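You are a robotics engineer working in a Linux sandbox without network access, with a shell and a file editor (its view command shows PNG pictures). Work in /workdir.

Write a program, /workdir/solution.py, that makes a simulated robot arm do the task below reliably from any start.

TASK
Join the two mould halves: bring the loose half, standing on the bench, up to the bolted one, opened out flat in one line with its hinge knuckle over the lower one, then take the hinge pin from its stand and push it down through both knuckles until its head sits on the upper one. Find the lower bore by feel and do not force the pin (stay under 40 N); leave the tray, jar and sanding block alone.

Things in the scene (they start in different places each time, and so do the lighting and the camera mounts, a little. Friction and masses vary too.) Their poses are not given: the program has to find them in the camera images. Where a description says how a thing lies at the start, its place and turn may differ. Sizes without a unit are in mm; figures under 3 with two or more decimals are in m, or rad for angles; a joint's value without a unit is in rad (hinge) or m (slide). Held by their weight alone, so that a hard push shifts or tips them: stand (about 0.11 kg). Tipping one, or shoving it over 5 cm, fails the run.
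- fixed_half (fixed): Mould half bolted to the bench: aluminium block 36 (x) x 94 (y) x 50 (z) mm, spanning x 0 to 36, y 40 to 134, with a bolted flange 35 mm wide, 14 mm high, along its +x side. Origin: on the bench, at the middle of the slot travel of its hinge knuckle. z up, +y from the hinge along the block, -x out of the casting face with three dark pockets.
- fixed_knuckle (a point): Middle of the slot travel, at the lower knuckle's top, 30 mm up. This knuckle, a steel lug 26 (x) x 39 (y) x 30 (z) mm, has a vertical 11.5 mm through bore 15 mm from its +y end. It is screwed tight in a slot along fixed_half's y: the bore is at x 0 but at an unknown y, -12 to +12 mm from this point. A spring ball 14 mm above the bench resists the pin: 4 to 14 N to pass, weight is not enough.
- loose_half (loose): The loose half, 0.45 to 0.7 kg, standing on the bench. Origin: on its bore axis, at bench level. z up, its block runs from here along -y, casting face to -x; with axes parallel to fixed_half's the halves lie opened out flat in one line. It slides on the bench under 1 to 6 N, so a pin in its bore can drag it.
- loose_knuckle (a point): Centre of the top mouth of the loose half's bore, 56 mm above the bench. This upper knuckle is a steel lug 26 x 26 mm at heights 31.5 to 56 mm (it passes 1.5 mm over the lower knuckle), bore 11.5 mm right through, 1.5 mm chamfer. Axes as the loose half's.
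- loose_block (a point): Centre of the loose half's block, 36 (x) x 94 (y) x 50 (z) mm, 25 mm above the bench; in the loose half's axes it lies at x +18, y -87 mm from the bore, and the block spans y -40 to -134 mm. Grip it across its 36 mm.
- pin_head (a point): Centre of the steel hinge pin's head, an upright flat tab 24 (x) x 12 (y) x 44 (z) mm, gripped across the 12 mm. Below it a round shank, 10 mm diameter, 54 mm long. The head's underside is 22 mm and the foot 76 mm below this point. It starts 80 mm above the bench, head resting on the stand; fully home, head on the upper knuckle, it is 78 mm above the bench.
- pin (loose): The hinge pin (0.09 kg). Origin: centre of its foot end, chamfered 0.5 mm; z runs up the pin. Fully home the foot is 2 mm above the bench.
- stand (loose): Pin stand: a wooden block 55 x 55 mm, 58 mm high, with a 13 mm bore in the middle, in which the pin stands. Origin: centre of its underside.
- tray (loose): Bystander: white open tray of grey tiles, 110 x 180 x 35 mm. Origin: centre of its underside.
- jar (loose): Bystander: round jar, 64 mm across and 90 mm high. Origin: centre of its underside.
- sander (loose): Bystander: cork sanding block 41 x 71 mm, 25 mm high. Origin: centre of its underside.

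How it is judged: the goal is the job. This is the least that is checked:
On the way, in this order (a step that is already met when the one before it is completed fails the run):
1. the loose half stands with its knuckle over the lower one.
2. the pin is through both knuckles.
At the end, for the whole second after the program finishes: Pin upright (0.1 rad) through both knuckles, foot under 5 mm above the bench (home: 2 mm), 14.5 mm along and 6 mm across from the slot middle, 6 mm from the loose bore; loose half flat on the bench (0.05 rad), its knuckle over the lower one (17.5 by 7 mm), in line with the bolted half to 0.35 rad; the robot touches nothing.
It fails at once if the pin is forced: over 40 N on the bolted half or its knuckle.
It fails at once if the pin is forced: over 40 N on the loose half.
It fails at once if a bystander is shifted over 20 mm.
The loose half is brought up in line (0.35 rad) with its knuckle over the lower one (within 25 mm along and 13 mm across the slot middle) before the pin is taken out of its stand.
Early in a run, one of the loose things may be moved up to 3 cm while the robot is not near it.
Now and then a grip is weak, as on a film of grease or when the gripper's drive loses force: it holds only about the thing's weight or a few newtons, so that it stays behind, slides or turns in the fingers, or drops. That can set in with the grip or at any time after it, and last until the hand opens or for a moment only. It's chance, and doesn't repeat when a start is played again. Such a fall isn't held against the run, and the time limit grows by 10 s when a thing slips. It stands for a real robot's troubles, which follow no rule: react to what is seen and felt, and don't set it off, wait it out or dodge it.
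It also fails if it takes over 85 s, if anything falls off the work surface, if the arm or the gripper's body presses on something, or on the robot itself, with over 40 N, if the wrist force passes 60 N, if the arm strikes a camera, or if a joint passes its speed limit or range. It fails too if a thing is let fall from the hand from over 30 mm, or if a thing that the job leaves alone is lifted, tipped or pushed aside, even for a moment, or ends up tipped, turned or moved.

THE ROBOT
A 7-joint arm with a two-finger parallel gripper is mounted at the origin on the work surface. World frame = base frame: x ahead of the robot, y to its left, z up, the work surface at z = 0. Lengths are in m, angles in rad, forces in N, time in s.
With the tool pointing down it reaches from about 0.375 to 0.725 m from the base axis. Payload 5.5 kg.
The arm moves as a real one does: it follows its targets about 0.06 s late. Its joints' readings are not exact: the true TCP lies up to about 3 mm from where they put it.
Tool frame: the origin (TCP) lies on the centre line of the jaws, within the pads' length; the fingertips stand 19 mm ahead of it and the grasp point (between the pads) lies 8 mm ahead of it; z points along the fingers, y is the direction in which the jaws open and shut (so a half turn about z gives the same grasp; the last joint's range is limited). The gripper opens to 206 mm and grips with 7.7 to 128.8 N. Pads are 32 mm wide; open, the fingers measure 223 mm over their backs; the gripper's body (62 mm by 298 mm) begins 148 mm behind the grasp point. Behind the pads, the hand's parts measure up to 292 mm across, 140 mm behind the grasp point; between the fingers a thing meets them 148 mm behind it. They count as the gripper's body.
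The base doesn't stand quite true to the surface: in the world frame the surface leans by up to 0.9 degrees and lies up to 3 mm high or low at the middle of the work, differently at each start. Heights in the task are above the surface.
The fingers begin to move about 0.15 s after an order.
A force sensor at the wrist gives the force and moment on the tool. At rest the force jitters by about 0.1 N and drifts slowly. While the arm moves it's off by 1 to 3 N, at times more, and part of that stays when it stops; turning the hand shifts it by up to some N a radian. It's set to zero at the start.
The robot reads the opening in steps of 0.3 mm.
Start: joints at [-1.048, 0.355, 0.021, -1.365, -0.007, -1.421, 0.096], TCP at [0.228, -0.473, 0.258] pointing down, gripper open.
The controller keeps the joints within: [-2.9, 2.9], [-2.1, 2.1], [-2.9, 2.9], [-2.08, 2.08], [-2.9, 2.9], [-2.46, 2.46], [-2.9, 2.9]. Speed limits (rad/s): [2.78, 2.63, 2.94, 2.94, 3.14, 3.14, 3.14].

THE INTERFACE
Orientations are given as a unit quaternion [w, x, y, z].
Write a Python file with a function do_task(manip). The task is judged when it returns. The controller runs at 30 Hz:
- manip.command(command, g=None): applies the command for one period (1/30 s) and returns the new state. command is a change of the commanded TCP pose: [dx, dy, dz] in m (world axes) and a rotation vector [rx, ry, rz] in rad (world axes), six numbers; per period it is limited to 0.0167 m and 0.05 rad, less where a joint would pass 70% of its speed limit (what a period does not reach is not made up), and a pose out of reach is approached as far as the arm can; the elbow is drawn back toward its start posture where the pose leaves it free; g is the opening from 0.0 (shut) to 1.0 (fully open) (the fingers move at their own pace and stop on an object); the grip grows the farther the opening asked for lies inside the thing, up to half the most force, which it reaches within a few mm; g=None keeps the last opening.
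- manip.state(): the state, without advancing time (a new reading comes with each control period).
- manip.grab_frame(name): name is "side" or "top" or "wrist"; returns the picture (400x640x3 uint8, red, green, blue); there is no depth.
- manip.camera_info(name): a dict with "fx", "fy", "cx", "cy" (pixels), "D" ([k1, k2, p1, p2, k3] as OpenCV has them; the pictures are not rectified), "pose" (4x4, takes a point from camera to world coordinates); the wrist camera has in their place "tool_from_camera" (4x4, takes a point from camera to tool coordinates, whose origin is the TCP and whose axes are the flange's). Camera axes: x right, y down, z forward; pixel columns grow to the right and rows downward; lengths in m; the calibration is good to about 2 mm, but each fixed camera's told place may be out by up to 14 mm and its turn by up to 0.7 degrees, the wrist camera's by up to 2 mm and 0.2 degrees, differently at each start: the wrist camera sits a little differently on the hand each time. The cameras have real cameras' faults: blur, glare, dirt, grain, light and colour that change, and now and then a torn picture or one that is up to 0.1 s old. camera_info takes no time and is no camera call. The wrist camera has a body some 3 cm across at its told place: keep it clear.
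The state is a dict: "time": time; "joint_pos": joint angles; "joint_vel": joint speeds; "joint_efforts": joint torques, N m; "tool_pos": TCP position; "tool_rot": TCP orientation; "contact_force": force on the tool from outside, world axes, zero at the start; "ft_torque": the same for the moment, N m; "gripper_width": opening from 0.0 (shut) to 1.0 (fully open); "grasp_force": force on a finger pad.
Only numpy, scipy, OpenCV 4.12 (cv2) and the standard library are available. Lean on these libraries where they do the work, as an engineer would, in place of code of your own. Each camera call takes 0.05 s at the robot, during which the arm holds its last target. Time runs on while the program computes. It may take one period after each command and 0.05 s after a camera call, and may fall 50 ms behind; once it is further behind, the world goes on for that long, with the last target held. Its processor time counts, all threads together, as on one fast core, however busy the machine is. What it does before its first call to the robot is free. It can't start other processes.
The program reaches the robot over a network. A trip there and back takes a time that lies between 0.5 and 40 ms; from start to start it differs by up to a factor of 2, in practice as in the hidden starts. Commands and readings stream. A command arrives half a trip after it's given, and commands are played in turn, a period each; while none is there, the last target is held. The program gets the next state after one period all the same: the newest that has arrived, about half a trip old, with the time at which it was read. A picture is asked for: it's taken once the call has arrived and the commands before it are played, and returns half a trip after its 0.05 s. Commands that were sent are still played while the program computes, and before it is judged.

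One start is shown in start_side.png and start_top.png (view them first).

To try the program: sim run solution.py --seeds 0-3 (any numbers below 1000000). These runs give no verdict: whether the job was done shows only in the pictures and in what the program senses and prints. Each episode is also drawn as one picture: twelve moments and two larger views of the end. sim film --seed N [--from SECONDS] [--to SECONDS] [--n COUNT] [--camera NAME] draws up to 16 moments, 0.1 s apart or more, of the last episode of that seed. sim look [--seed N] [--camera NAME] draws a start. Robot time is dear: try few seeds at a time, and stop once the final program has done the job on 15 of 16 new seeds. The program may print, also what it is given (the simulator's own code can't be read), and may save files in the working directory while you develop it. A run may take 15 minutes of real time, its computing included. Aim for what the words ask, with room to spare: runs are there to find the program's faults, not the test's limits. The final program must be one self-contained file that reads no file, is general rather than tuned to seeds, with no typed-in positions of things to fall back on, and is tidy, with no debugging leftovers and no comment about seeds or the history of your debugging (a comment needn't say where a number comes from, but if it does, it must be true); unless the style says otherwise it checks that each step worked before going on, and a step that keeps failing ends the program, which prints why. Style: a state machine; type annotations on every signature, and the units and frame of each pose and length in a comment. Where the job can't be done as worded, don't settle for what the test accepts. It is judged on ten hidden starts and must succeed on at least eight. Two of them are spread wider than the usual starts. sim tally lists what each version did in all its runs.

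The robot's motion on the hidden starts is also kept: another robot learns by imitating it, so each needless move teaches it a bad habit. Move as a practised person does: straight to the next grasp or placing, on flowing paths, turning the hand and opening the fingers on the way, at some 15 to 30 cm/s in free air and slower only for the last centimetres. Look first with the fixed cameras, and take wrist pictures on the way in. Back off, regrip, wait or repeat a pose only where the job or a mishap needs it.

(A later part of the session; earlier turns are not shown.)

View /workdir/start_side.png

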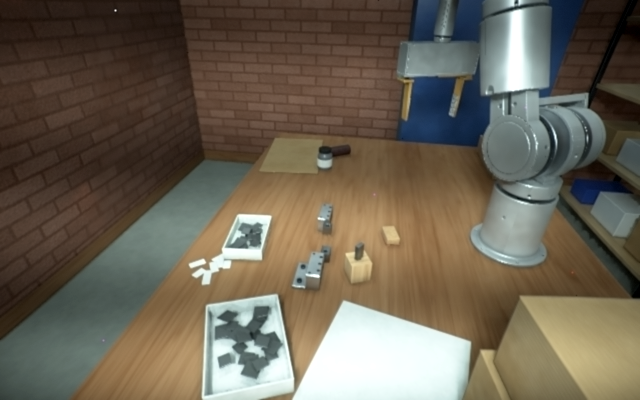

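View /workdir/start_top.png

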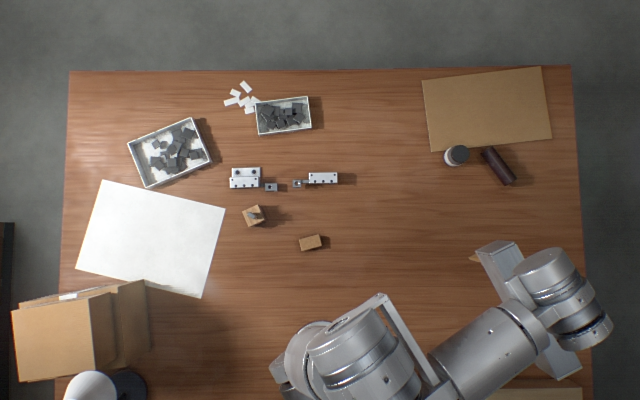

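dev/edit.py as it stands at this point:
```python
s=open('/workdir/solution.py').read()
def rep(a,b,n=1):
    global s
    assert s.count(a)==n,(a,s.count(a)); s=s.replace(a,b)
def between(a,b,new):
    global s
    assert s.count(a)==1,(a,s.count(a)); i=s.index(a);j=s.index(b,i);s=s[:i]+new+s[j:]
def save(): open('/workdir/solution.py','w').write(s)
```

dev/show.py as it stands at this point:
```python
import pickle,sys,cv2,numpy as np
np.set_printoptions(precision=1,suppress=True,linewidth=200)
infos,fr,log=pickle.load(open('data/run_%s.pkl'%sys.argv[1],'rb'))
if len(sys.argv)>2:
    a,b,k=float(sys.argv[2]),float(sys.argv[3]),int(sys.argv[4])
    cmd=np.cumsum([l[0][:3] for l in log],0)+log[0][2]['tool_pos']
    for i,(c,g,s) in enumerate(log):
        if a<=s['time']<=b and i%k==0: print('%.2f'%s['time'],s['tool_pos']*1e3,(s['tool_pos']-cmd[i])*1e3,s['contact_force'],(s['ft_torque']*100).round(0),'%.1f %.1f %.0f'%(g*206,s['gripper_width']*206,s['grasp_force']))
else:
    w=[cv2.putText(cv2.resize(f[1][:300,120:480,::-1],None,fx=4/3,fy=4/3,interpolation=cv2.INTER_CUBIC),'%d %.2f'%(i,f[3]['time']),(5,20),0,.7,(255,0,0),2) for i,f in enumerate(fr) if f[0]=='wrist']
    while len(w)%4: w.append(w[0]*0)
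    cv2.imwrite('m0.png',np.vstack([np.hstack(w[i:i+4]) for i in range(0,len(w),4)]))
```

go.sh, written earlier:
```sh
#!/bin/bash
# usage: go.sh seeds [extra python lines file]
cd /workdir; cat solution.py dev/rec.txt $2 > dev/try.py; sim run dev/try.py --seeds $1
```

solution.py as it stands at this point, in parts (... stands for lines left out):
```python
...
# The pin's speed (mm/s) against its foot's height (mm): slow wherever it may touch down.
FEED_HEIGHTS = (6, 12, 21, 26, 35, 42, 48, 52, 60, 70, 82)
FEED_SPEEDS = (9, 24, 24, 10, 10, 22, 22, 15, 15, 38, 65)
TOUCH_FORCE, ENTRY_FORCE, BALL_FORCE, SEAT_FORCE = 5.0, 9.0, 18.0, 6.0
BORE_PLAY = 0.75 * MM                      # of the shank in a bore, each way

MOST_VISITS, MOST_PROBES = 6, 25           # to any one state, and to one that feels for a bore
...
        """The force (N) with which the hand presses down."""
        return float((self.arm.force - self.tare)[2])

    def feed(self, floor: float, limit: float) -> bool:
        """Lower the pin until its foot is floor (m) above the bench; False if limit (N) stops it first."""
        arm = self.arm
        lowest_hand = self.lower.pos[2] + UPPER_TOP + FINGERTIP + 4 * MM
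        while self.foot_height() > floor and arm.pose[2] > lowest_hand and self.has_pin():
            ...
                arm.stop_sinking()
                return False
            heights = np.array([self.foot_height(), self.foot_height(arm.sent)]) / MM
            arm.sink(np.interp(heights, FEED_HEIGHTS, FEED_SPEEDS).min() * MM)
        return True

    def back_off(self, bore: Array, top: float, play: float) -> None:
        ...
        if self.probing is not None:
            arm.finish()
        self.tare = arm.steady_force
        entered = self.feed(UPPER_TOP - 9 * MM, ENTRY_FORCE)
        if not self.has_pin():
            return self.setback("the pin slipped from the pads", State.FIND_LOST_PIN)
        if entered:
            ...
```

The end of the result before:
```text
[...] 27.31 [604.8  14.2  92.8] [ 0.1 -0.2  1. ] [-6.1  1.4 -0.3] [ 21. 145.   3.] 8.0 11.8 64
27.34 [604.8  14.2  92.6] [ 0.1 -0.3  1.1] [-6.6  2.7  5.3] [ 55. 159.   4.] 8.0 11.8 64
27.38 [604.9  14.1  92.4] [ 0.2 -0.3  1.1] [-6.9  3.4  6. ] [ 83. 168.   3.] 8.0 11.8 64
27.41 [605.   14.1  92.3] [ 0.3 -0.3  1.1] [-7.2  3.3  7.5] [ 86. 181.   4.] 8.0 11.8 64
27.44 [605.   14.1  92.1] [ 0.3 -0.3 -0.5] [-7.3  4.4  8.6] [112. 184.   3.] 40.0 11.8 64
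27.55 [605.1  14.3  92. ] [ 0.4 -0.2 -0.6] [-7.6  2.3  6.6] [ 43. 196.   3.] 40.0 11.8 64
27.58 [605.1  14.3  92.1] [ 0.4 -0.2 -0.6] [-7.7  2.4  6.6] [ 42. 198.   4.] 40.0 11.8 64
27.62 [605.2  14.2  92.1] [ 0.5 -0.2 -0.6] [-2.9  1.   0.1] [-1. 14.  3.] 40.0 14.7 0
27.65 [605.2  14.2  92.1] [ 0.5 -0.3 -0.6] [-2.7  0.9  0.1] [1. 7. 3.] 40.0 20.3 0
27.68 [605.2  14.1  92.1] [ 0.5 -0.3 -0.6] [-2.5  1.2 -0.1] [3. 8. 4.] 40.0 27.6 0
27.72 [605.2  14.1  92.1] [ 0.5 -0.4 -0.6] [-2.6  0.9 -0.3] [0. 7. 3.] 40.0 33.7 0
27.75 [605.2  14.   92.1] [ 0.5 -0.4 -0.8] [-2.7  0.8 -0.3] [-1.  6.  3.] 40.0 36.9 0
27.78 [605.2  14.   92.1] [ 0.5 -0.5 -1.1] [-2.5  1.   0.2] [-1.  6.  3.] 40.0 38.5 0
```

```bash
cd /workdir/dev && python3 - <<'E'
from edit import *
rep('''    def feed(self, floor: float, limit: float) -> bool:
        """Lower the pin until its foot is floor (m) above the bench; False if limit (N) stops it first."""
''','''    def feed(self, floor: float, limit: float, top_speed: float = CRUISE) -> bool:
        """Lower the pin, no faster than top_speed (m/s), until its foot is floor (m) above the bench.

        False if a push of limit (N) stops it first.
        """
''')
rep('''            arm.sink(np.interp(heights, FEED_HEIGHTS, FEED_SPEEDS).min() * MM)
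''','''            arm.sink(min(top_speed, np.interp(heights, FEED_HEIGHTS, FEED_SPEEDS).min() * MM))
''')
rep('''        entered = self.feed(UPPER_TOP - 9 * MM, ENTRY_FORCE)
''','''        inside = UPPER_TOP - 9 * MM
        entered = self.feed(inside, BRUSH_FORCE)
        if not entered:   # on the chamfer, which may yet guide it in, or on the knuckle's top
            entered = self.feed(self.foot_height() - 3 * MM, ENTRY_FORCE, CREEP) and self.feed(inside, ENTRY_FORCE)
''')
rep('''TOUCH_FORCE, ENTRY_FORCE, BALL_FORCE, SEAT_FORCE = 5.0, 9.0, 18.0, 6.0
''','''CREEP = 4 * MM                             # m/s, once the foot has brushed something
# The pushes (N) at which the feed stops.
BRUSH_FORCE = 3.0                          # first touch on the upper knuckle
ENTRY_FORCE = 9.0                          # more than its chamfer needs to shift the half
TOUCH_FORCE = 4.5                          # on the lower knuckle, beside the bore
BALL_FORCE = 18.0                          # more than the spring ball needs
SEAT_FORCE = 6.0                           # on top of the ball's drag: the head is on the knuckle
''')
import edit; edit.save()
E
cat > inj_b.txt <<'E'
# fault injection: half's grip fails in the carry, pin aim off, pin's grip fails at the ball
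TAG='b'
_cmd=_Rec.command; _J={}
def _c(s,c,g=None):
    j=_J.get('job'); t=s.m.state()['time']
    if j and j.visits[State.CARRY_HALF]==1 and j.visits[State.RELEASE_HALF]==0:
        _J.setdefault('t1',t)
        if t>_J['t1']+.5: g=36.4e-3/FULL_OPENING
    if j and j.visits[State.PRESS_HOME]==1 and j.visits[State.REGRIP_PIN]==0 and g*FULL_OPENING<.012: g=12.3e-3/FULL_OPENING
    return _cmd(s,c,g)
_Rec.command=_c
_i=Job.__init__
def _ii(self,m): _i(self,m); _J['job']=self
Job.__init__=_ii
_cp=Job.carry_pin
def _cpp(self):
    self.foot[0]+=.004; return _cp(self)
Job.carry_pin=_cpp
_w=Job.withdraw
def _ww(self):
    r=_w(self); self.arm.run(.3); v=self.arm.look(); self.sight_halves(v,.01); self.arm.look_from('side'); return r
Job.withdraw=_ww
E
./go.sh 11 dev/inj_b.txt
```

```text
seed 11: ran (45.31 s, 1.07 s of it while the program computed)
  peaks (forces smoothed over 0.04 s; joint_speed as a share of its limit): {'wrist_N': 23.28, 'joint_speed': 0.48}
  printed:
       pic0 ? [503.1 -28.3  -0.1] -0.235 r0.65 s0.86 [-0. -0.]
       pic0 L [ 496.5 -125.7   -0.3] -0.005 r0.62 s0.99 [-0.  0.]
    0.0 look dFz 0..0 
       pic1 L [ 511.5 -117.2   -3.9] 0.033 r0.63 s0.63 [-0.  0.]
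       pic2 L [ 513.1 -124.3   -2.8] -0.015 r0.90 s0.88 [ 0. -0.]
    0.0 reach_half dFz -2..2 
    4.4 grip_half dFz -4..1 
       pic3 L [ 514.8 -124.2   -2.9] -0.019 r0.59 s0.84 [ 0. -0.]
       pic3 lug [515.4 -35.5  -2.9] -0.251 r0.78 s0.77 [ 0. -0.]
    4.9 sight_knuckles dFz 0..6 grip 18 mounty -1.2
    5.8 s: the half slipped in the pads; next SET_DOWN_HALF
    5.0 carry_half dFz -7..0 
    5.8 set_down_half dFz -3..1 
       pic4 L [505.2 -78.   -2.9] -0.200 r0.71 s0.75 [0. 0.]
    6.9 s: the half stands 44 mm off; next GRIP_HALF
    6.1 release_half dFz -1..0 placed [-10.2 -42.6   0. ] slot None
    6.9 grip_half dFz -0..10 
       pic5 L [505.9 -77.9  -3.3] -0.205 r0.65 s0.86 [-0. -0.]
    7.4 sight_knuckles dFz 0..1 grip 18 mounty -1.2
    7.5 carry_half dFz -17..3 
    8.3 set_down_half dFz -1..22 
       pic6 L [515.9 -35.4  -3.2] -0.234 r0.74 s0.77 [ 0. -0.]
       pic6 L [515.9 -35.7  -3.8] -0.234 r0.77 s0.73 | F [516.8 -26.9  -3.9] -0.242 r0.41 s0.77 [ 2.4 -3.6]
    9.9 s: the pin isn't in the top picture; next SURVEY
    9.6 release_half dFz -18..13 placed [ 0.4 -0.2 -0.9] slot -8.6
    12.1 s: still not found; next SURVEY
    9.9 survey dFz -2..3 
    13.7 s: still not found; next SURVEY
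    12.1 survey dFz -1..1 
    15.4 s: still not found; next SURVEY
    13.7 survey dFz -1..1 
    15.4 survey dFz -1..1 
       pic11 tab [365.9 287.4  -1.4] 0.383 r0.73 s0.81 [-0. -0.]
       pic11 stand [366.6 286.9  -0.3] 0.158 r0.46 s1.00 [ 0. -0.]
       pic12 tab [365.5 288.   -0.8] 0.332 r0.62 s0.83 [-0. -0.]
       pic12 stand [366.  287.6  -1.9] 0.144 r0.40 s0.90 [ 0. -0.]
    17.8 reach_pin dFz -5..4 
       pic13 tab [365.4 287.3  -1.4] 0.232 r0.32 s0.81 [-0.  0.]
       pic13 stand [365.5 288.1  -2.3] 0.140 r0.17 s0.81 [0. 0.]
    20.4 grip_pin dFz -1..1 foot [  1.3  -0.  -88.7] h 1.3
    20.9 carry_pin dFz -4..3 
       rise -1.0
       pic14 L [515.2 -36.   -4.8] -0.236 r0.81 s0.94 | F [516.5 -27.5  -4.9] -0.238 r0.89 s0.88 [-0.5 -6.6]
    23.3 aim_pin dFz -1..1 foot [  5.3  -0.  -88.7] h 68.9
       rise -1.0
       pic15 L [514.6 -35.5  -4. ] -0.233 r0.78 s0.92 | F [516.3 -26.9  -4. ] -0.235 r0.88 s0.87 [-0.4 -8.2]
    25.8 s: the pin met the upper knuckle; next ENTER_UPPER_BORE
    24.1 enter_upper_bore dFz -0..24 foot [  6.8   0.  -89.5] h 59.4
       rise -1.0
       pic16 L [513.5 -35.2  -4. ] -0.200 r0.75 s0.95 | F [516.7 -26.8  -4.1] -0.234 r0.88 s0.86 [-1.5 -6.4]
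    27.9 s: the pin met the upper knuckle; next ENTER_UPPER_BORE
    25.8 enter_upper_bore dFz -0..16 foot [  2.8   0.2 -89.5] h 58.6
       rise -1.0
       pic17 L [511.2 -35.   -3.9] -0.141 r0.72 s0.89 | F [517.  -26.8  -4. ] -0.234 r0.87 s0.88 [-1.2 -8.2]
    27.9 enter_upper_bore dFz 0..2 foot [  2.8   0.2 -89.5] h 46.3
       rise -1.0
       pic18 L [510.1 -35.   -3.9] -0.137 r0.67 s0.88 | F [516.4 -26.8  -3.9] -0.233 r0.87 s0.88 [-1.5 -8.1]
    29.8 enter_lower_bore dFz 0..0 foot [  1.4   0.7 -89.5] h 44.0
    32.3 s: the pin met the lower knuckle; next FEEL_FOR_BORE
    29.9 feel_for_bore dFz -2..10 foot [  0.4   0.4 -89. ] h 31.3
    34.5 s: the pin met the lower knuckle; next FEEL_FOR_BORE
    32.3 feel_for_bore dFz 0..20 foot [  1.4  -0.1 -89. ] h 31.2
    34.5 feel_for_bore dFz -1..0 foot [  1.4  -0.1 -89. ] h 22.8
       rise 15.5
    39.2 s: the head isn't seated; next REGRIP_PIN
    36.5 press_home dFz -0..2 foot [  1.4  -0.1 -73.5] h 4.6
       rise -20.0
    39.2 regrip_pin dFz -2..2 foot [   1.4   -0.1 -109. ] h -1.0
       rise -2.0
    40.4 press_home dFz -1..7 foot [   1.4   -0.1 -109. ] h -13.1
       pic22 L [513.8 -34.9  -4. ] -0.168 r0.73 s0.89 | F [516.5 -26.8  -4. ] -0.234 r0.88 s0.90 [-1.3 -7.1]
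    42.4 withdraw dFz -9..0 
    done: the pin is home
    KEY 08aa81b
seed 11 drawn, picture: /workdir/pics/film_15_11.png
1 run
```

View /workdir/pics/film_15_11.png

```bash
cd /workdir/dev && python3 show.py 08aa81b; python3 show.py 08aa81b 5.0 9.8 2; echo;  python3 show.py 08aa81b 24.6 28.0 2
```

View /workdir/dev/m0.png

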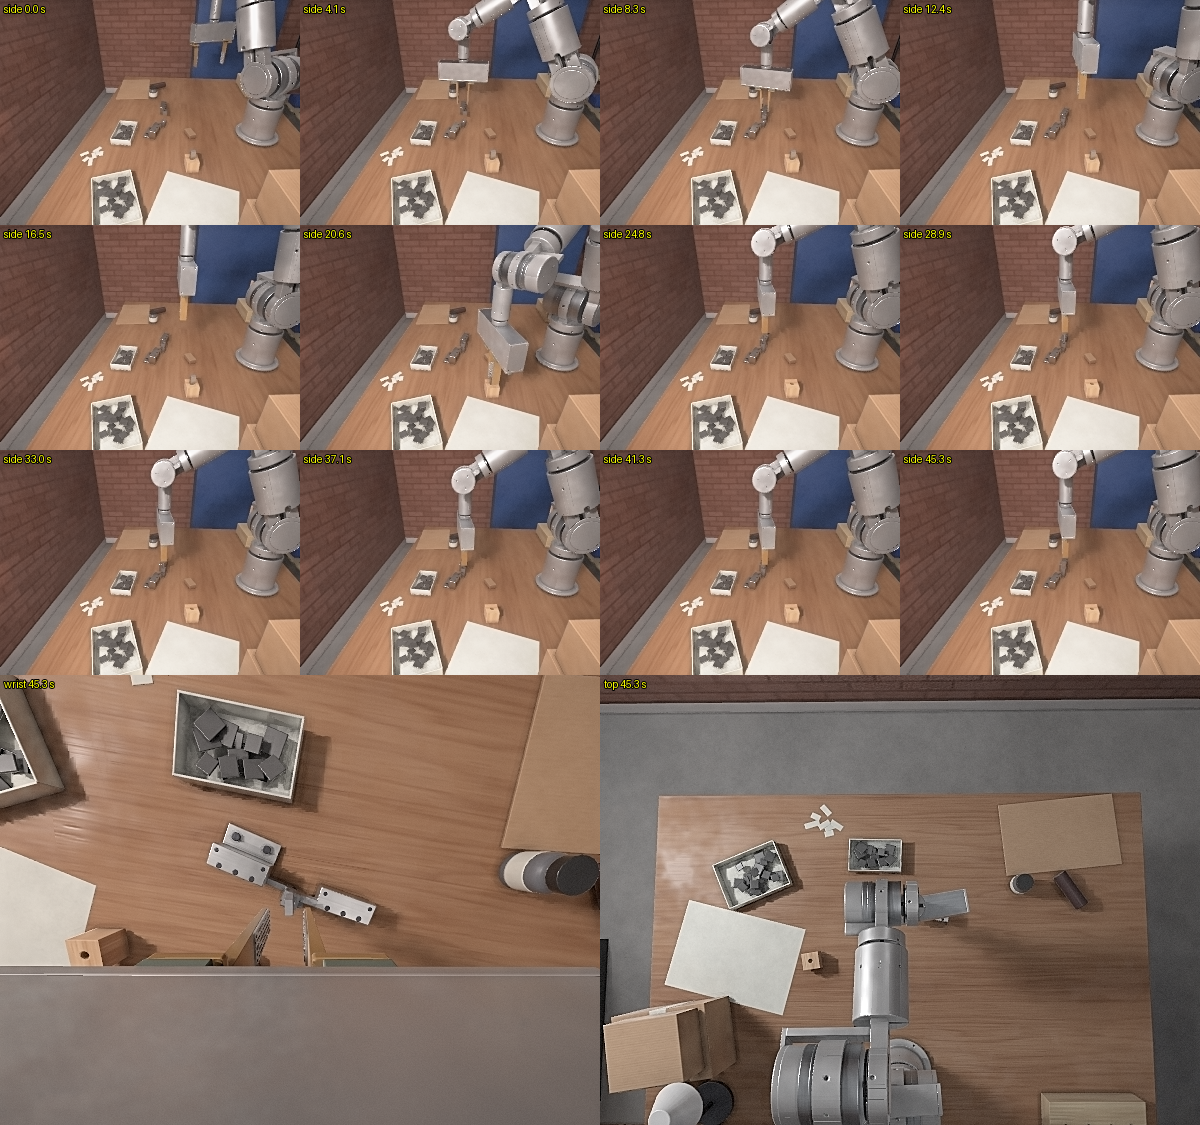

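```text
5.07 [ 530.2 -200.6   53. ] [ 0.2 -0.5  0.3] [ 1.2  3.1 -4.2] [-2. -1. -3.] 35.6 35.8 18
5.13 [ 530.3 -200.6   53. ] [ 0.3 -0.4 -0.1] [ 0.6  2.2 -0.6] [-25.  18.  -1.] 35.6 35.8 18
5.20 [ 530.5 -200.2   53.1] [ 0.5 -0.1 -1.1] [ 1.2  3.2 -5. ] [-1.  2. -2.] 35.6 35.8 18
5.27 [ 531.1 -200.3   53.7] [ 1.1 -0.2 -2.1] [ 1.4  2.9 -4.8] [-1.  2. -2.] 35.6 35.8 18
5.33 [ 531.6 -200.7   54.8] [ 1.9 -0.7 -2.6] [ 1.5  2.6 -5.3] [ -9. -11.  -1.] 35.6 35.8 18
5.40 [ 531.  -200.7   55.9] [ 2.  -1.3 -2.4] [ 1.4  2.6 -4.2] [-9. -1. -2.] 35.6 35.8 18
5.47 [ 530.2 -200.1   56.5] [ 2.6 -2.4 -2.1] [ 1.5  2.4 -4.7] [-11.  -7.  -1.] 35.6 35.8 18
5.53 [ 529.7 -199.    57.1] [ 4.2 -4.5 -1.5] [ 2.1  2.6 -4.7] [-15. -11.  -2.] 35.6 35.8 18
5.60 [ 527.7 -196.7   58. ] [ 4.9 -7.1 -0.5] [ 2.6  1.1 -4.4] [-26. -28.  -2.] 36.4 35.8 18
5.67 [ 524.  -192.4   58.6] [ 4.2 -9.3  0. ] [ 1.   1.5 -5.4] [-21.  -1.  -1.] 36.4 35.8 18
5.73 [ 520.3 -186.3   58.7] [  3.5 -11.2   0.1] [ 0.6  0.8 -4.8] [-20.  -4.  -2.] 36.4 35.8 18
5.80 [ 516.4 -178.5   58.6] [  2.3 -12.4   0.3] [ 1.2 -1.1 -3.5] [-87. -88. -12.] 36.4 36.4 2
5.87 [ 513.6 -169.8   58.8] [  1.6 -11.7   1. ] [ 1.8 -1.8  0.2] [-125.   -4.    2.] 36.4 36.4 2
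5.93 [ 511.4 -160.7   58.6] [ 0.8 -8.1  0.4] [2.3 2.2 0.1] [-39.  -8.  -2.] 36.4 36.4 1
6.00 [ 509.3 -153.1   58.7] [-0.6 -2.8  0.4] [ 1.   3.5 -0.6] [-4.  4. -3.] 36.4 36.4 0
6.07 [ 508.8 -148.8   58.8] [-1.1  1.1  0.5] [1.  3.8 0.5] [-2.  1. -2.] 36.4 36.4 0
6.22 [ 509.4 -148.3   58.9] [-0.4  1.6  0.6] [0.4 3.  0.2] [18. 21. -2.] 56.0 36.4 0
6.28 [ 509.7 -148.4   59. ] [-0.1  1.5  0.6] [1.5 2.8 0.1] [-1. -1. -2.] 56.0 40.7 0
6.35 [ 509.7 -148.7   59. ] [-0.2  1.2  0.6] [ 1.4  2.5 -0.2] [-0. -3. -1.] 56.0 51.4 0
6.50 [ 508.6 -150.9   59.3] [-1.3 -1.   0.9] [ 0.7  2.4 -0.2] [-7.  4. -2.] 56.0 55.9 0
6.57 [ 509.  -151.3   59.5] [-0.8 -1.3  1.3] [1.2 2.5 0.2] [-5.  0. -1.] 56.0 55.9 0
6.63 [ 509.6 -151.6   59.8] [-0.1 -1.   2.1] [1.5 3.4 0.3] [ 0.  1. -2.] 56.0 55.9 0
6.70 [ 510.  -152.4   59.8] [ 0.6 -1.   2.9] [1.5 3.  0. ] [-3. -1. -2.] 56.0 55.9 0
6.77 [ 509.9 -153.4   59. ] [ 1.  -0.8  3.3] [1.2 2.8 0.2] [-5.  2. -2.] 56.0 55.9 0
6.83 [ 509.8 -154.3   57.8] [ 1.4 -0.5  3.2] [1.3 3.  0.2] [-5.  1. -2.] 56.0 55.9 0
6.90 [ 509.9 -155.    56.3] [ 1.8 -0.2  2.8] [1.7 2.3 0.4] [-5.  0. -1.] 56.0 55.9 0
6.97 [ 509.9 -155.5   55. ] [ 2.1 -0.2  2.1] [ 2.2  2.4 -0.1] [-4.  1. -1.] 35.6 55.9 0
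7.03 [ 509.8 -156.1   54.1] [ 2.  -0.5  1.4] [ 1.6  2.9 -0.1] [-4. -0. -2.] 35.6 55.9 0
7.10 [ 509.4 -156.7   53.6] [ 1.6 -1.   1. ] [1.1 2.3 0.1] [-6.  1. -2.] 35.6 55.9 0
7.17 [ 509.  -156.9   53.4] [ 1.2 -1.2  0.8] [ 1.3  2.6 -0.3] [-6.  1. -2.] 35.6 49.0 0
7.23 [ 508.7 -156.8   53.4] [ 1.  -1.1  0.8] [1.2 2.6 0.1] [-4.  2. -2.] 35.6 39.1 0
7.30 [ 508.5 -156.6   53.4] [ 0.8 -0.9  0.8] [-0.1  2.4  1.3] [-9. 41. -3.] 35.6 36.4 1
7.37 [ 508.4 -156.4   53.4] [ 0.6 -0.7  0.8] [3.8 1.9 6.4] [-31. -68.  -1.] 35.6 35.8 17
7.43 [ 508.2 -156.4   53.3] [ 0.4 -0.7  0.7] [ 4.3  1.5 10.2] [-38. -91.  -2.] 35.6 35.8 18
7.58 [ 507.9 -156.3   53.3] [ 0.2 -0.6  0.7] [ 4.5  2.3 13.9] [ -15. -102.    2.] 35.6 35.8 18
7.64 [ 507.9 -156.3   53.3] [ 0.2 -0.6  0.3] [ 5.4  0.8 13.3] [ -54. -119.   -2.] 35.6 35.8 18
7.71 [ 507.7 -156.2   53.3] [ 0.  -0.5 -0.8] [ 4.7  1.2 11.9] [-42. -97.   0.] 35.6 35.8 18
7.78 [ 507.6 -156.1   53.4] [-0.2 -0.4 -2.6] [ 1.5  2.  -2.6] [-17.  -4.  -2.] 35.6 35.8 18
7.84 [ 507.4 -155.8   53.6] [-0.4 -0.1 -4. ] [ 2.   2.9 -5.1] [ -5. -10.  -2.] 35.6 35.8 18
7.91 [ 506.2 -155.4   54.4] [-1.5 -0.1 -4.2] [ 0.6  2.3 -5. ] [-4.  8. -2.] 35.6 35.8 18
7.97 [ 506.2 -155.3   55.3] [-1.6 -1.  -3.5] [ 0.9  2.8 -4.3] [-8.  4. -2.] 35.6 35.8 18
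8.04 [ 507.  -154.9   56.2] [-1.  -2.6 -2.6] [ 1.6  2.  -4.9] [-13.  -5.  -1.] 35.6 35.8 18
8.11 [ 507.6 -153.6   56.9] [-0.7 -4.2 -1.9] [ 1.2  2.1 -5.2] [-14.   4.  -2.] 35.6 35.8 18
8.18 [ 508.4 -151.1   57.8] [-0.4 -5.7 -1.1] [ 2.   1.5 -4.9] [-16.   2.  -1.] 35.6 35.8 18
8.24 [ 509.7 -147.4   58.7] [ 0.1 -6.8 -0.1] [ 1.   1.5 -4.7] [-14.   2.  -1.] 35.6 35.8 18
8.31 [ 511.2 -142.6   59.6] [ 0.7 -7.2  0.7] [ 1.9  2.1 -4.8] [-11.   1.  -2.] 35.6 35.8 18
8.38 [ 512.6 -137.1   60.1] [ 1.1 -7.   1.8] [ 1.2  1.5 -4.4] [-9. -6. -2.] 35.6 35.8 18
8.44 [ 513.1 -131.2   60. ] [ 0.7 -6.   2. ] [ 1.6  2.4 -4.5] [-3. -9. -2.] 35.6 35.8 18
8.51 [ 512.9 -125.5   59.4] [-0.5 -4.5  1.7] [ 1.7  2.9 -5.5] [ 4.  2. -1.] 35.6 35.8 18
8.57 [ 512.8 -120.7   58.9] [-1.4 -2.9  1.8] [ 1.3  2.7 -5.2] [ 6.  1. -2.] 35.6 35.8 18
8.64 [ 513.1 -117.    58.7] [-1.6 -1.6  2. ] [ 1.1  3.5 -4.7] [ 9.  7. -1.] 35.6 35.8 18
8.71 [ 514.5 -114.8   58.6] [-0.5 -0.6  2.1] [ 1.3  3.2 -5. ] [ 6. -6. -2.] 35.6 35.8 18
8.78 [ 515.4 -113.7   58.7] [ 0.2 -0.1  2.2] [ 1.8  3.2 -4.7] [ 3. -7. -1.] 35.6 35.8 18
8.84 [ 515.6 -113.5   58.7] [0.4 0.1 2.3] [ 1.3  2.9 -4.7] [ 0. -2. -2.] 35.6 35.8 18
8.91 [ 515.6 -113.9   58.8] [ 0.4 -0.3  2.4] [ 1.5  2.3 -4.5] [-5. -4. -2.] 35.6 35.8 18
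8.97 [ 515.4 -114.3   58.5] [ 0.2 -0.7  2.2] [ 1.3  2.4 -4.6] [-6. -1. -2.] 35.6 35.8 18
9.04 [ 515.  -114.6   57.9] [-0.2 -1.   1.7] [ 1.1  1.9 -4.7] [-10.  -0.  -2.] 35.6 35.8 18
9.11 [ 514.7 -114.6   57.2] [-0.5 -1.1  1.6] [ 1.2  2.2 -4.8] [-5.  3. -1.] 35.6 35.8 18
9.18 [ 514.7 -114.5   56.4] [-0.5 -0.9  1.4] [ 1.4  2.3 -4.4] [-6. -0. -3.] 35.6 35.8 18
9.24 [ 514.9 -114.3   55.7] [-0.3 -0.7  1.2] [ 1.3  2.4 -4.7] [-5. -1. -2.] 35.6 35.8 18
9.31 [ 515.  -114.1   55. ] [-0.2 -0.5  1.1] [ 1.5  2.9 -4.6] [-3. -1. -2.] 35.6 35.8 18
9.38 [ 515.2 -114.    54.5] [-0.  -0.4  1. ] [ 1.4  2.8 -5. ] [-4. -1. -2.] 35.6 35.8 18
9.44 [ 515.4 -114.    54. ] [ 0.2 -0.4  1.1] [ 1.3  2.9 -4.5] [-5. -1. -1.] 35.6 35.8 18
9.51 [ 515.6 -114.    53.6] [ 0.4 -0.4  1.2] [ 1.7  2.6 -4.8] [-5. -1. -2.] 35.6 35.8 18
9.57 [ 515.8 -114.    53.2] [ 0.6 -0.4  1.3] [-2.   5.  16.9] [68. 97. -3.] 35.6 35.8 18
9.64 [ 515.7 -114.    53.2] [ 0.5 -0.4  0.5] [ 1.8  5.8 23.4] [ 85. -12.  -9.] 56.0 35.8 18
9.71 [ 515.7 -114.    53.2] [ 0.5 -0.4  0.5] [ 3.2  4.3 14.9] [ 43. -58. -12.] 56.0 35.8 18
9.78 [ 515.5 -114.    53.1] [ 0.3 -0.4  0.4] [-0.8  3.1 -1.3] [-0. 26. -1.] 56.0 37.7 0

24.63 [509.3 -35.8 143. ] [-0.1 -0.3  1.5] [ 1.3  1.  -1. ] [-2.  2. -0.] 8.0 11.8 64
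24.70 [509.5 -35.8 142.1] [ 0.1 -0.3  1.6] [ 1.2  0.7 -0.7] [-2.  2.  1.] 8.0 11.8 64
24.77 [509.7 -35.8 141.2] [ 0.2 -0.3  1.7] [0.8 1.2 3.9] [22. 22.  0.] 8.0 11.8 64
24.83 [509.8 -35.8 140.4] [ 0.3 -0.3 -0.2] [1.8 1.8 4. ] [42. -2.  0.] 8.0 11.8 64
24.90 [509.8 -35.7 140.2] [ 0.4 -0.2 -0. ] [1.5 2.2 5.5] [52.  5.  0.] 8.0 11.8 64
24.97 [510.  -35.7 140.2] [ 0.5 -0.2  0.1] [1.3 2.1 5.7] [54. 14.  0.] 8.0 11.8 64
25.03 [510.  -35.7 140. ] [ 0.6 -0.2  0.3] [1.5 2.5 8.9] [60. 10. -0.] 8.0 11.8 64
25.10 [510.  -35.8 139.8] [ 0.5 -0.3 -0.1] [ 1.3  3.  15.9] [80.  9. -0.] 8.0 11.8 64
25.17 [510.1 -35.8 139.7] [ 0.7 -0.3 -2. ] [ 0.7  3.3 20.1] [100.  37.   0.] 8.0 11.8 64
25.23 [510.3 -35.9 139.6] [ 0.8 -0.3 -4.3] [ 0.   4.  22.3] [121.  67.   0.] 8.0 11.8 64
25.30 [510.  -35.8 139.9] [ 0.5 -0.3 -5.1] [ 2.1  2.9 10. ] [ 89. -14.  -0.] 8.0 11.8 64
25.37 [509.1 -35.9 140.4] [-0.4 -0.4 -4.6] [1.3 0.6 3.2] [-9. -8. -1.] 8.0 11.8 64
25.43 [508.9 -36.2 140.8] [-0.5 -0.7 -4.3] [1.8 0.3 3. ] [-14.   4.   0.] 8.0 11.8 64
25.50 [508.5 -36.3 141.2] [-1.  -0.8 -3.9] [1.5 0.2 2.2] [-18. -11.   0.] 8.0 11.8 64
25.57 [508.2 -36.2 141.8] [-1.2 -0.7 -3.2] [ 1.5  0.7 -0.8] [-2.  0. -0.] 8.0 11.8 64
25.63 [508.2 -36.  142.6] [-1.3 -0.5 -2.4] [ 1.5  0.8 -0.8] [-1.  3. -0.] 8.0 11.8 64
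25.70 [508.6 -35.9 143.5] [-0.4 -0.3 -4. ] [ 1.6  1.3 -0.7] [-3.  1. -0.] 8.0 11.8 64
25.77 [508.4 -35.9 144.9] [-0.7 -0.3 -2.6] [ 1.6  1.3 -1.3] [-2.  4. -1.] 8.0 11.8 64
25.91 [509.7 -35.9 148.3] [ 0.7 -0.4  0.8] [ 2.   0.8 -0.2] [-2. -2. -0.] 8.0 11.8 64
25.98 [509.8 -35.9 148.4] [ 0.8 -0.3  0.9] [ 1.5  0.8 -0.9] [-3.  1.  0.] 8.0 11.8 64
26.04 [509.9 -36.  148.4] [ 1.2 -0.4  0.9] [ 1.8  1.  -0.9] [-3.  1.  0.] 8.0 11.8 64
26.11 [510.  -35.9 148.4] [ 1.9 -0.4  0.9] [ 1.7  1.  -0.8] [-3.  1.  0.] 8.0 11.8 64
26.18 [510.3 -35.8 148.8] [ 2.7 -0.3  1.3] [ 2.1  1.  -0.6] [-2. -2.  1.] 8.0 11.8 64
26.24 [510.  -35.8 149.2] [ 3.  -0.2  1.7] [ 2.1  0.6 -0.4] [-2. -4. -0.] 8.0 11.8 64
26.31 [508.7 -35.9 149.1] [ 2.1 -0.3  1.6] [ 1.6  0.5 -0.4] [-2. -1.  1.] 8.0 11.8 64
26.38 [507.1 -35.9 148.8] [ 0.6 -0.3  1.3] [ 1.5  0.4 -1. ] [-3.  3.  1.] 8.0 11.8 64
26.44 [505.9 -35.9 148.4] [-0.6 -0.3  0.9] [ 1.5  0.8 -1. ] [-3.  5. -1.] 8.0 11.8 64
26.51 [505.5 -35.9 148.2] [-1.  -0.3  0.7] [ 1.7  0.8 -0.8] [-3.  3.  1.] 8.0 11.8 64
26.57 [505.6 -35.9 148.1] [-0.6 -0.3  4.4] [ 1.7  0.8 -0.7] [-2.  1.  0.] 8.0 11.8 64
26.64 [506.6 -35.9 147.4] [ 0.5 -0.3  3.8] [2.1 0.9 0.6] [-1. -6.  1.] 8.0 11.8 64
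26.71 [506.7 -35.8 145.8] [ 0.5 -0.3  2.6] [ 2.2  0.7 -1.3] [-3. -6.  0.] 8.0 11.8 64
26.77 [505.3 -35.8 144.8] [-0.9 -0.2  2.6] [ 1.1  1.1 -1.1] [-3. 12.  0.] 8.0 11.8 64
26.84 [505.6 -35.8 144.3] [-0.6 -0.3  3.1] [ 1.4  0.8 -1. ] [-4.  4.  0.] 8.0 11.8 64
26.91 [506.6 -35.9 143.9] [ 0.5 -0.4  3.2] [ 2.   0.9 -0.6] [-3. -0. -0.] 8.0 11.8 64
26.98 [506.9 -35.9 143.2] [ 0.8 -0.3  3. ] [ 1.8  0.9 -0.8] [-2.  0. -1.] 8.0 11.8 64
27.04 [506.8 -35.9 142.3] [ 0.6 -0.3  2.9] [ 1.6  0.7 -0.5] [-3.  2.  0.] 8.0 11.8 64
27.11 [506.8 -35.9 141.1] [ 0.6 -0.3  2.8] [1.  1.6 4.5] [32. 19.  0.] 8.0 11.8 64
27.18 [506.7 -35.8 140. ] [ 0.5 -0.2 -0.1] [2.1 2.3 9.2] [ 45. -12.   0.] 8.0 11.8 64
27.24 [506.8 -35.9 139.9] [ 0.6 -0.3  0.5] [ 1.7  2.4 12. ] [67.  3.  1.] 8.0 11.8 64
27.31 [506.8 -35.8 139.9] [ 0.7 -0.3 -1.3] [ 1.2  2.3 13.5] [60. 22.  0.] 8.0 11.8 64
27.38 [506.9 -35.9 139.9] [ 0.8 -0.3 -3.6] [ 0.7  2.9 14.4] [78. 39.  1.] 8.0 11.8 64
27.44 [506.3 -35.9 140. ] [ 0.2 -0.3 -4.6] [2.1 2.8 8.8] [ 60. -17.  -0.] 8.0 11.8 64
27.51 [505.5 -36.  140.3] [-0.7 -0.4 -4.3] [1.9 0.8 3.9] [ -1. -10.   0.] 8.0 11.8 64
27.57 [505.4 -36.1 140.5] [-0.8 -0.6 -4.1] [1.8 0.7 3.6] [-2. -2. -0.] 8.0 11.8 64
27.64 [504.8 -36.2 140.7] [-1.3 -0.7 -3.9] [ 1.5 -0.2  2.5] [-24.  -3.  -1.] 8.0 11.8 64
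27.71 [504.8 -36.2 141.5] [-1.3 -0.7 -3.1] [ 1.7  0.7 -1. ] [-3.  2. -0.] 8.0 11.8 64
27.77 [505.2 -36.1 142.4] [-1.  -0.5 -2.2] [ 1.4  1.  -0.4] [-3.  1. -1.] 8.0 11.8 64
27.84 [505.6 -35.8 143.3] [-0.5 -0.3 -1.3] [ 1.3  0.4 -0.5] [-2.  0. -1.] 8.0 11.8 64
27.91 [505.8 -35.8 144.1] [-1.2 -0.3 -3. ] [ 2.4  1.  -1.7] [-2. -7. -0.] 8.0 11.8 64
```

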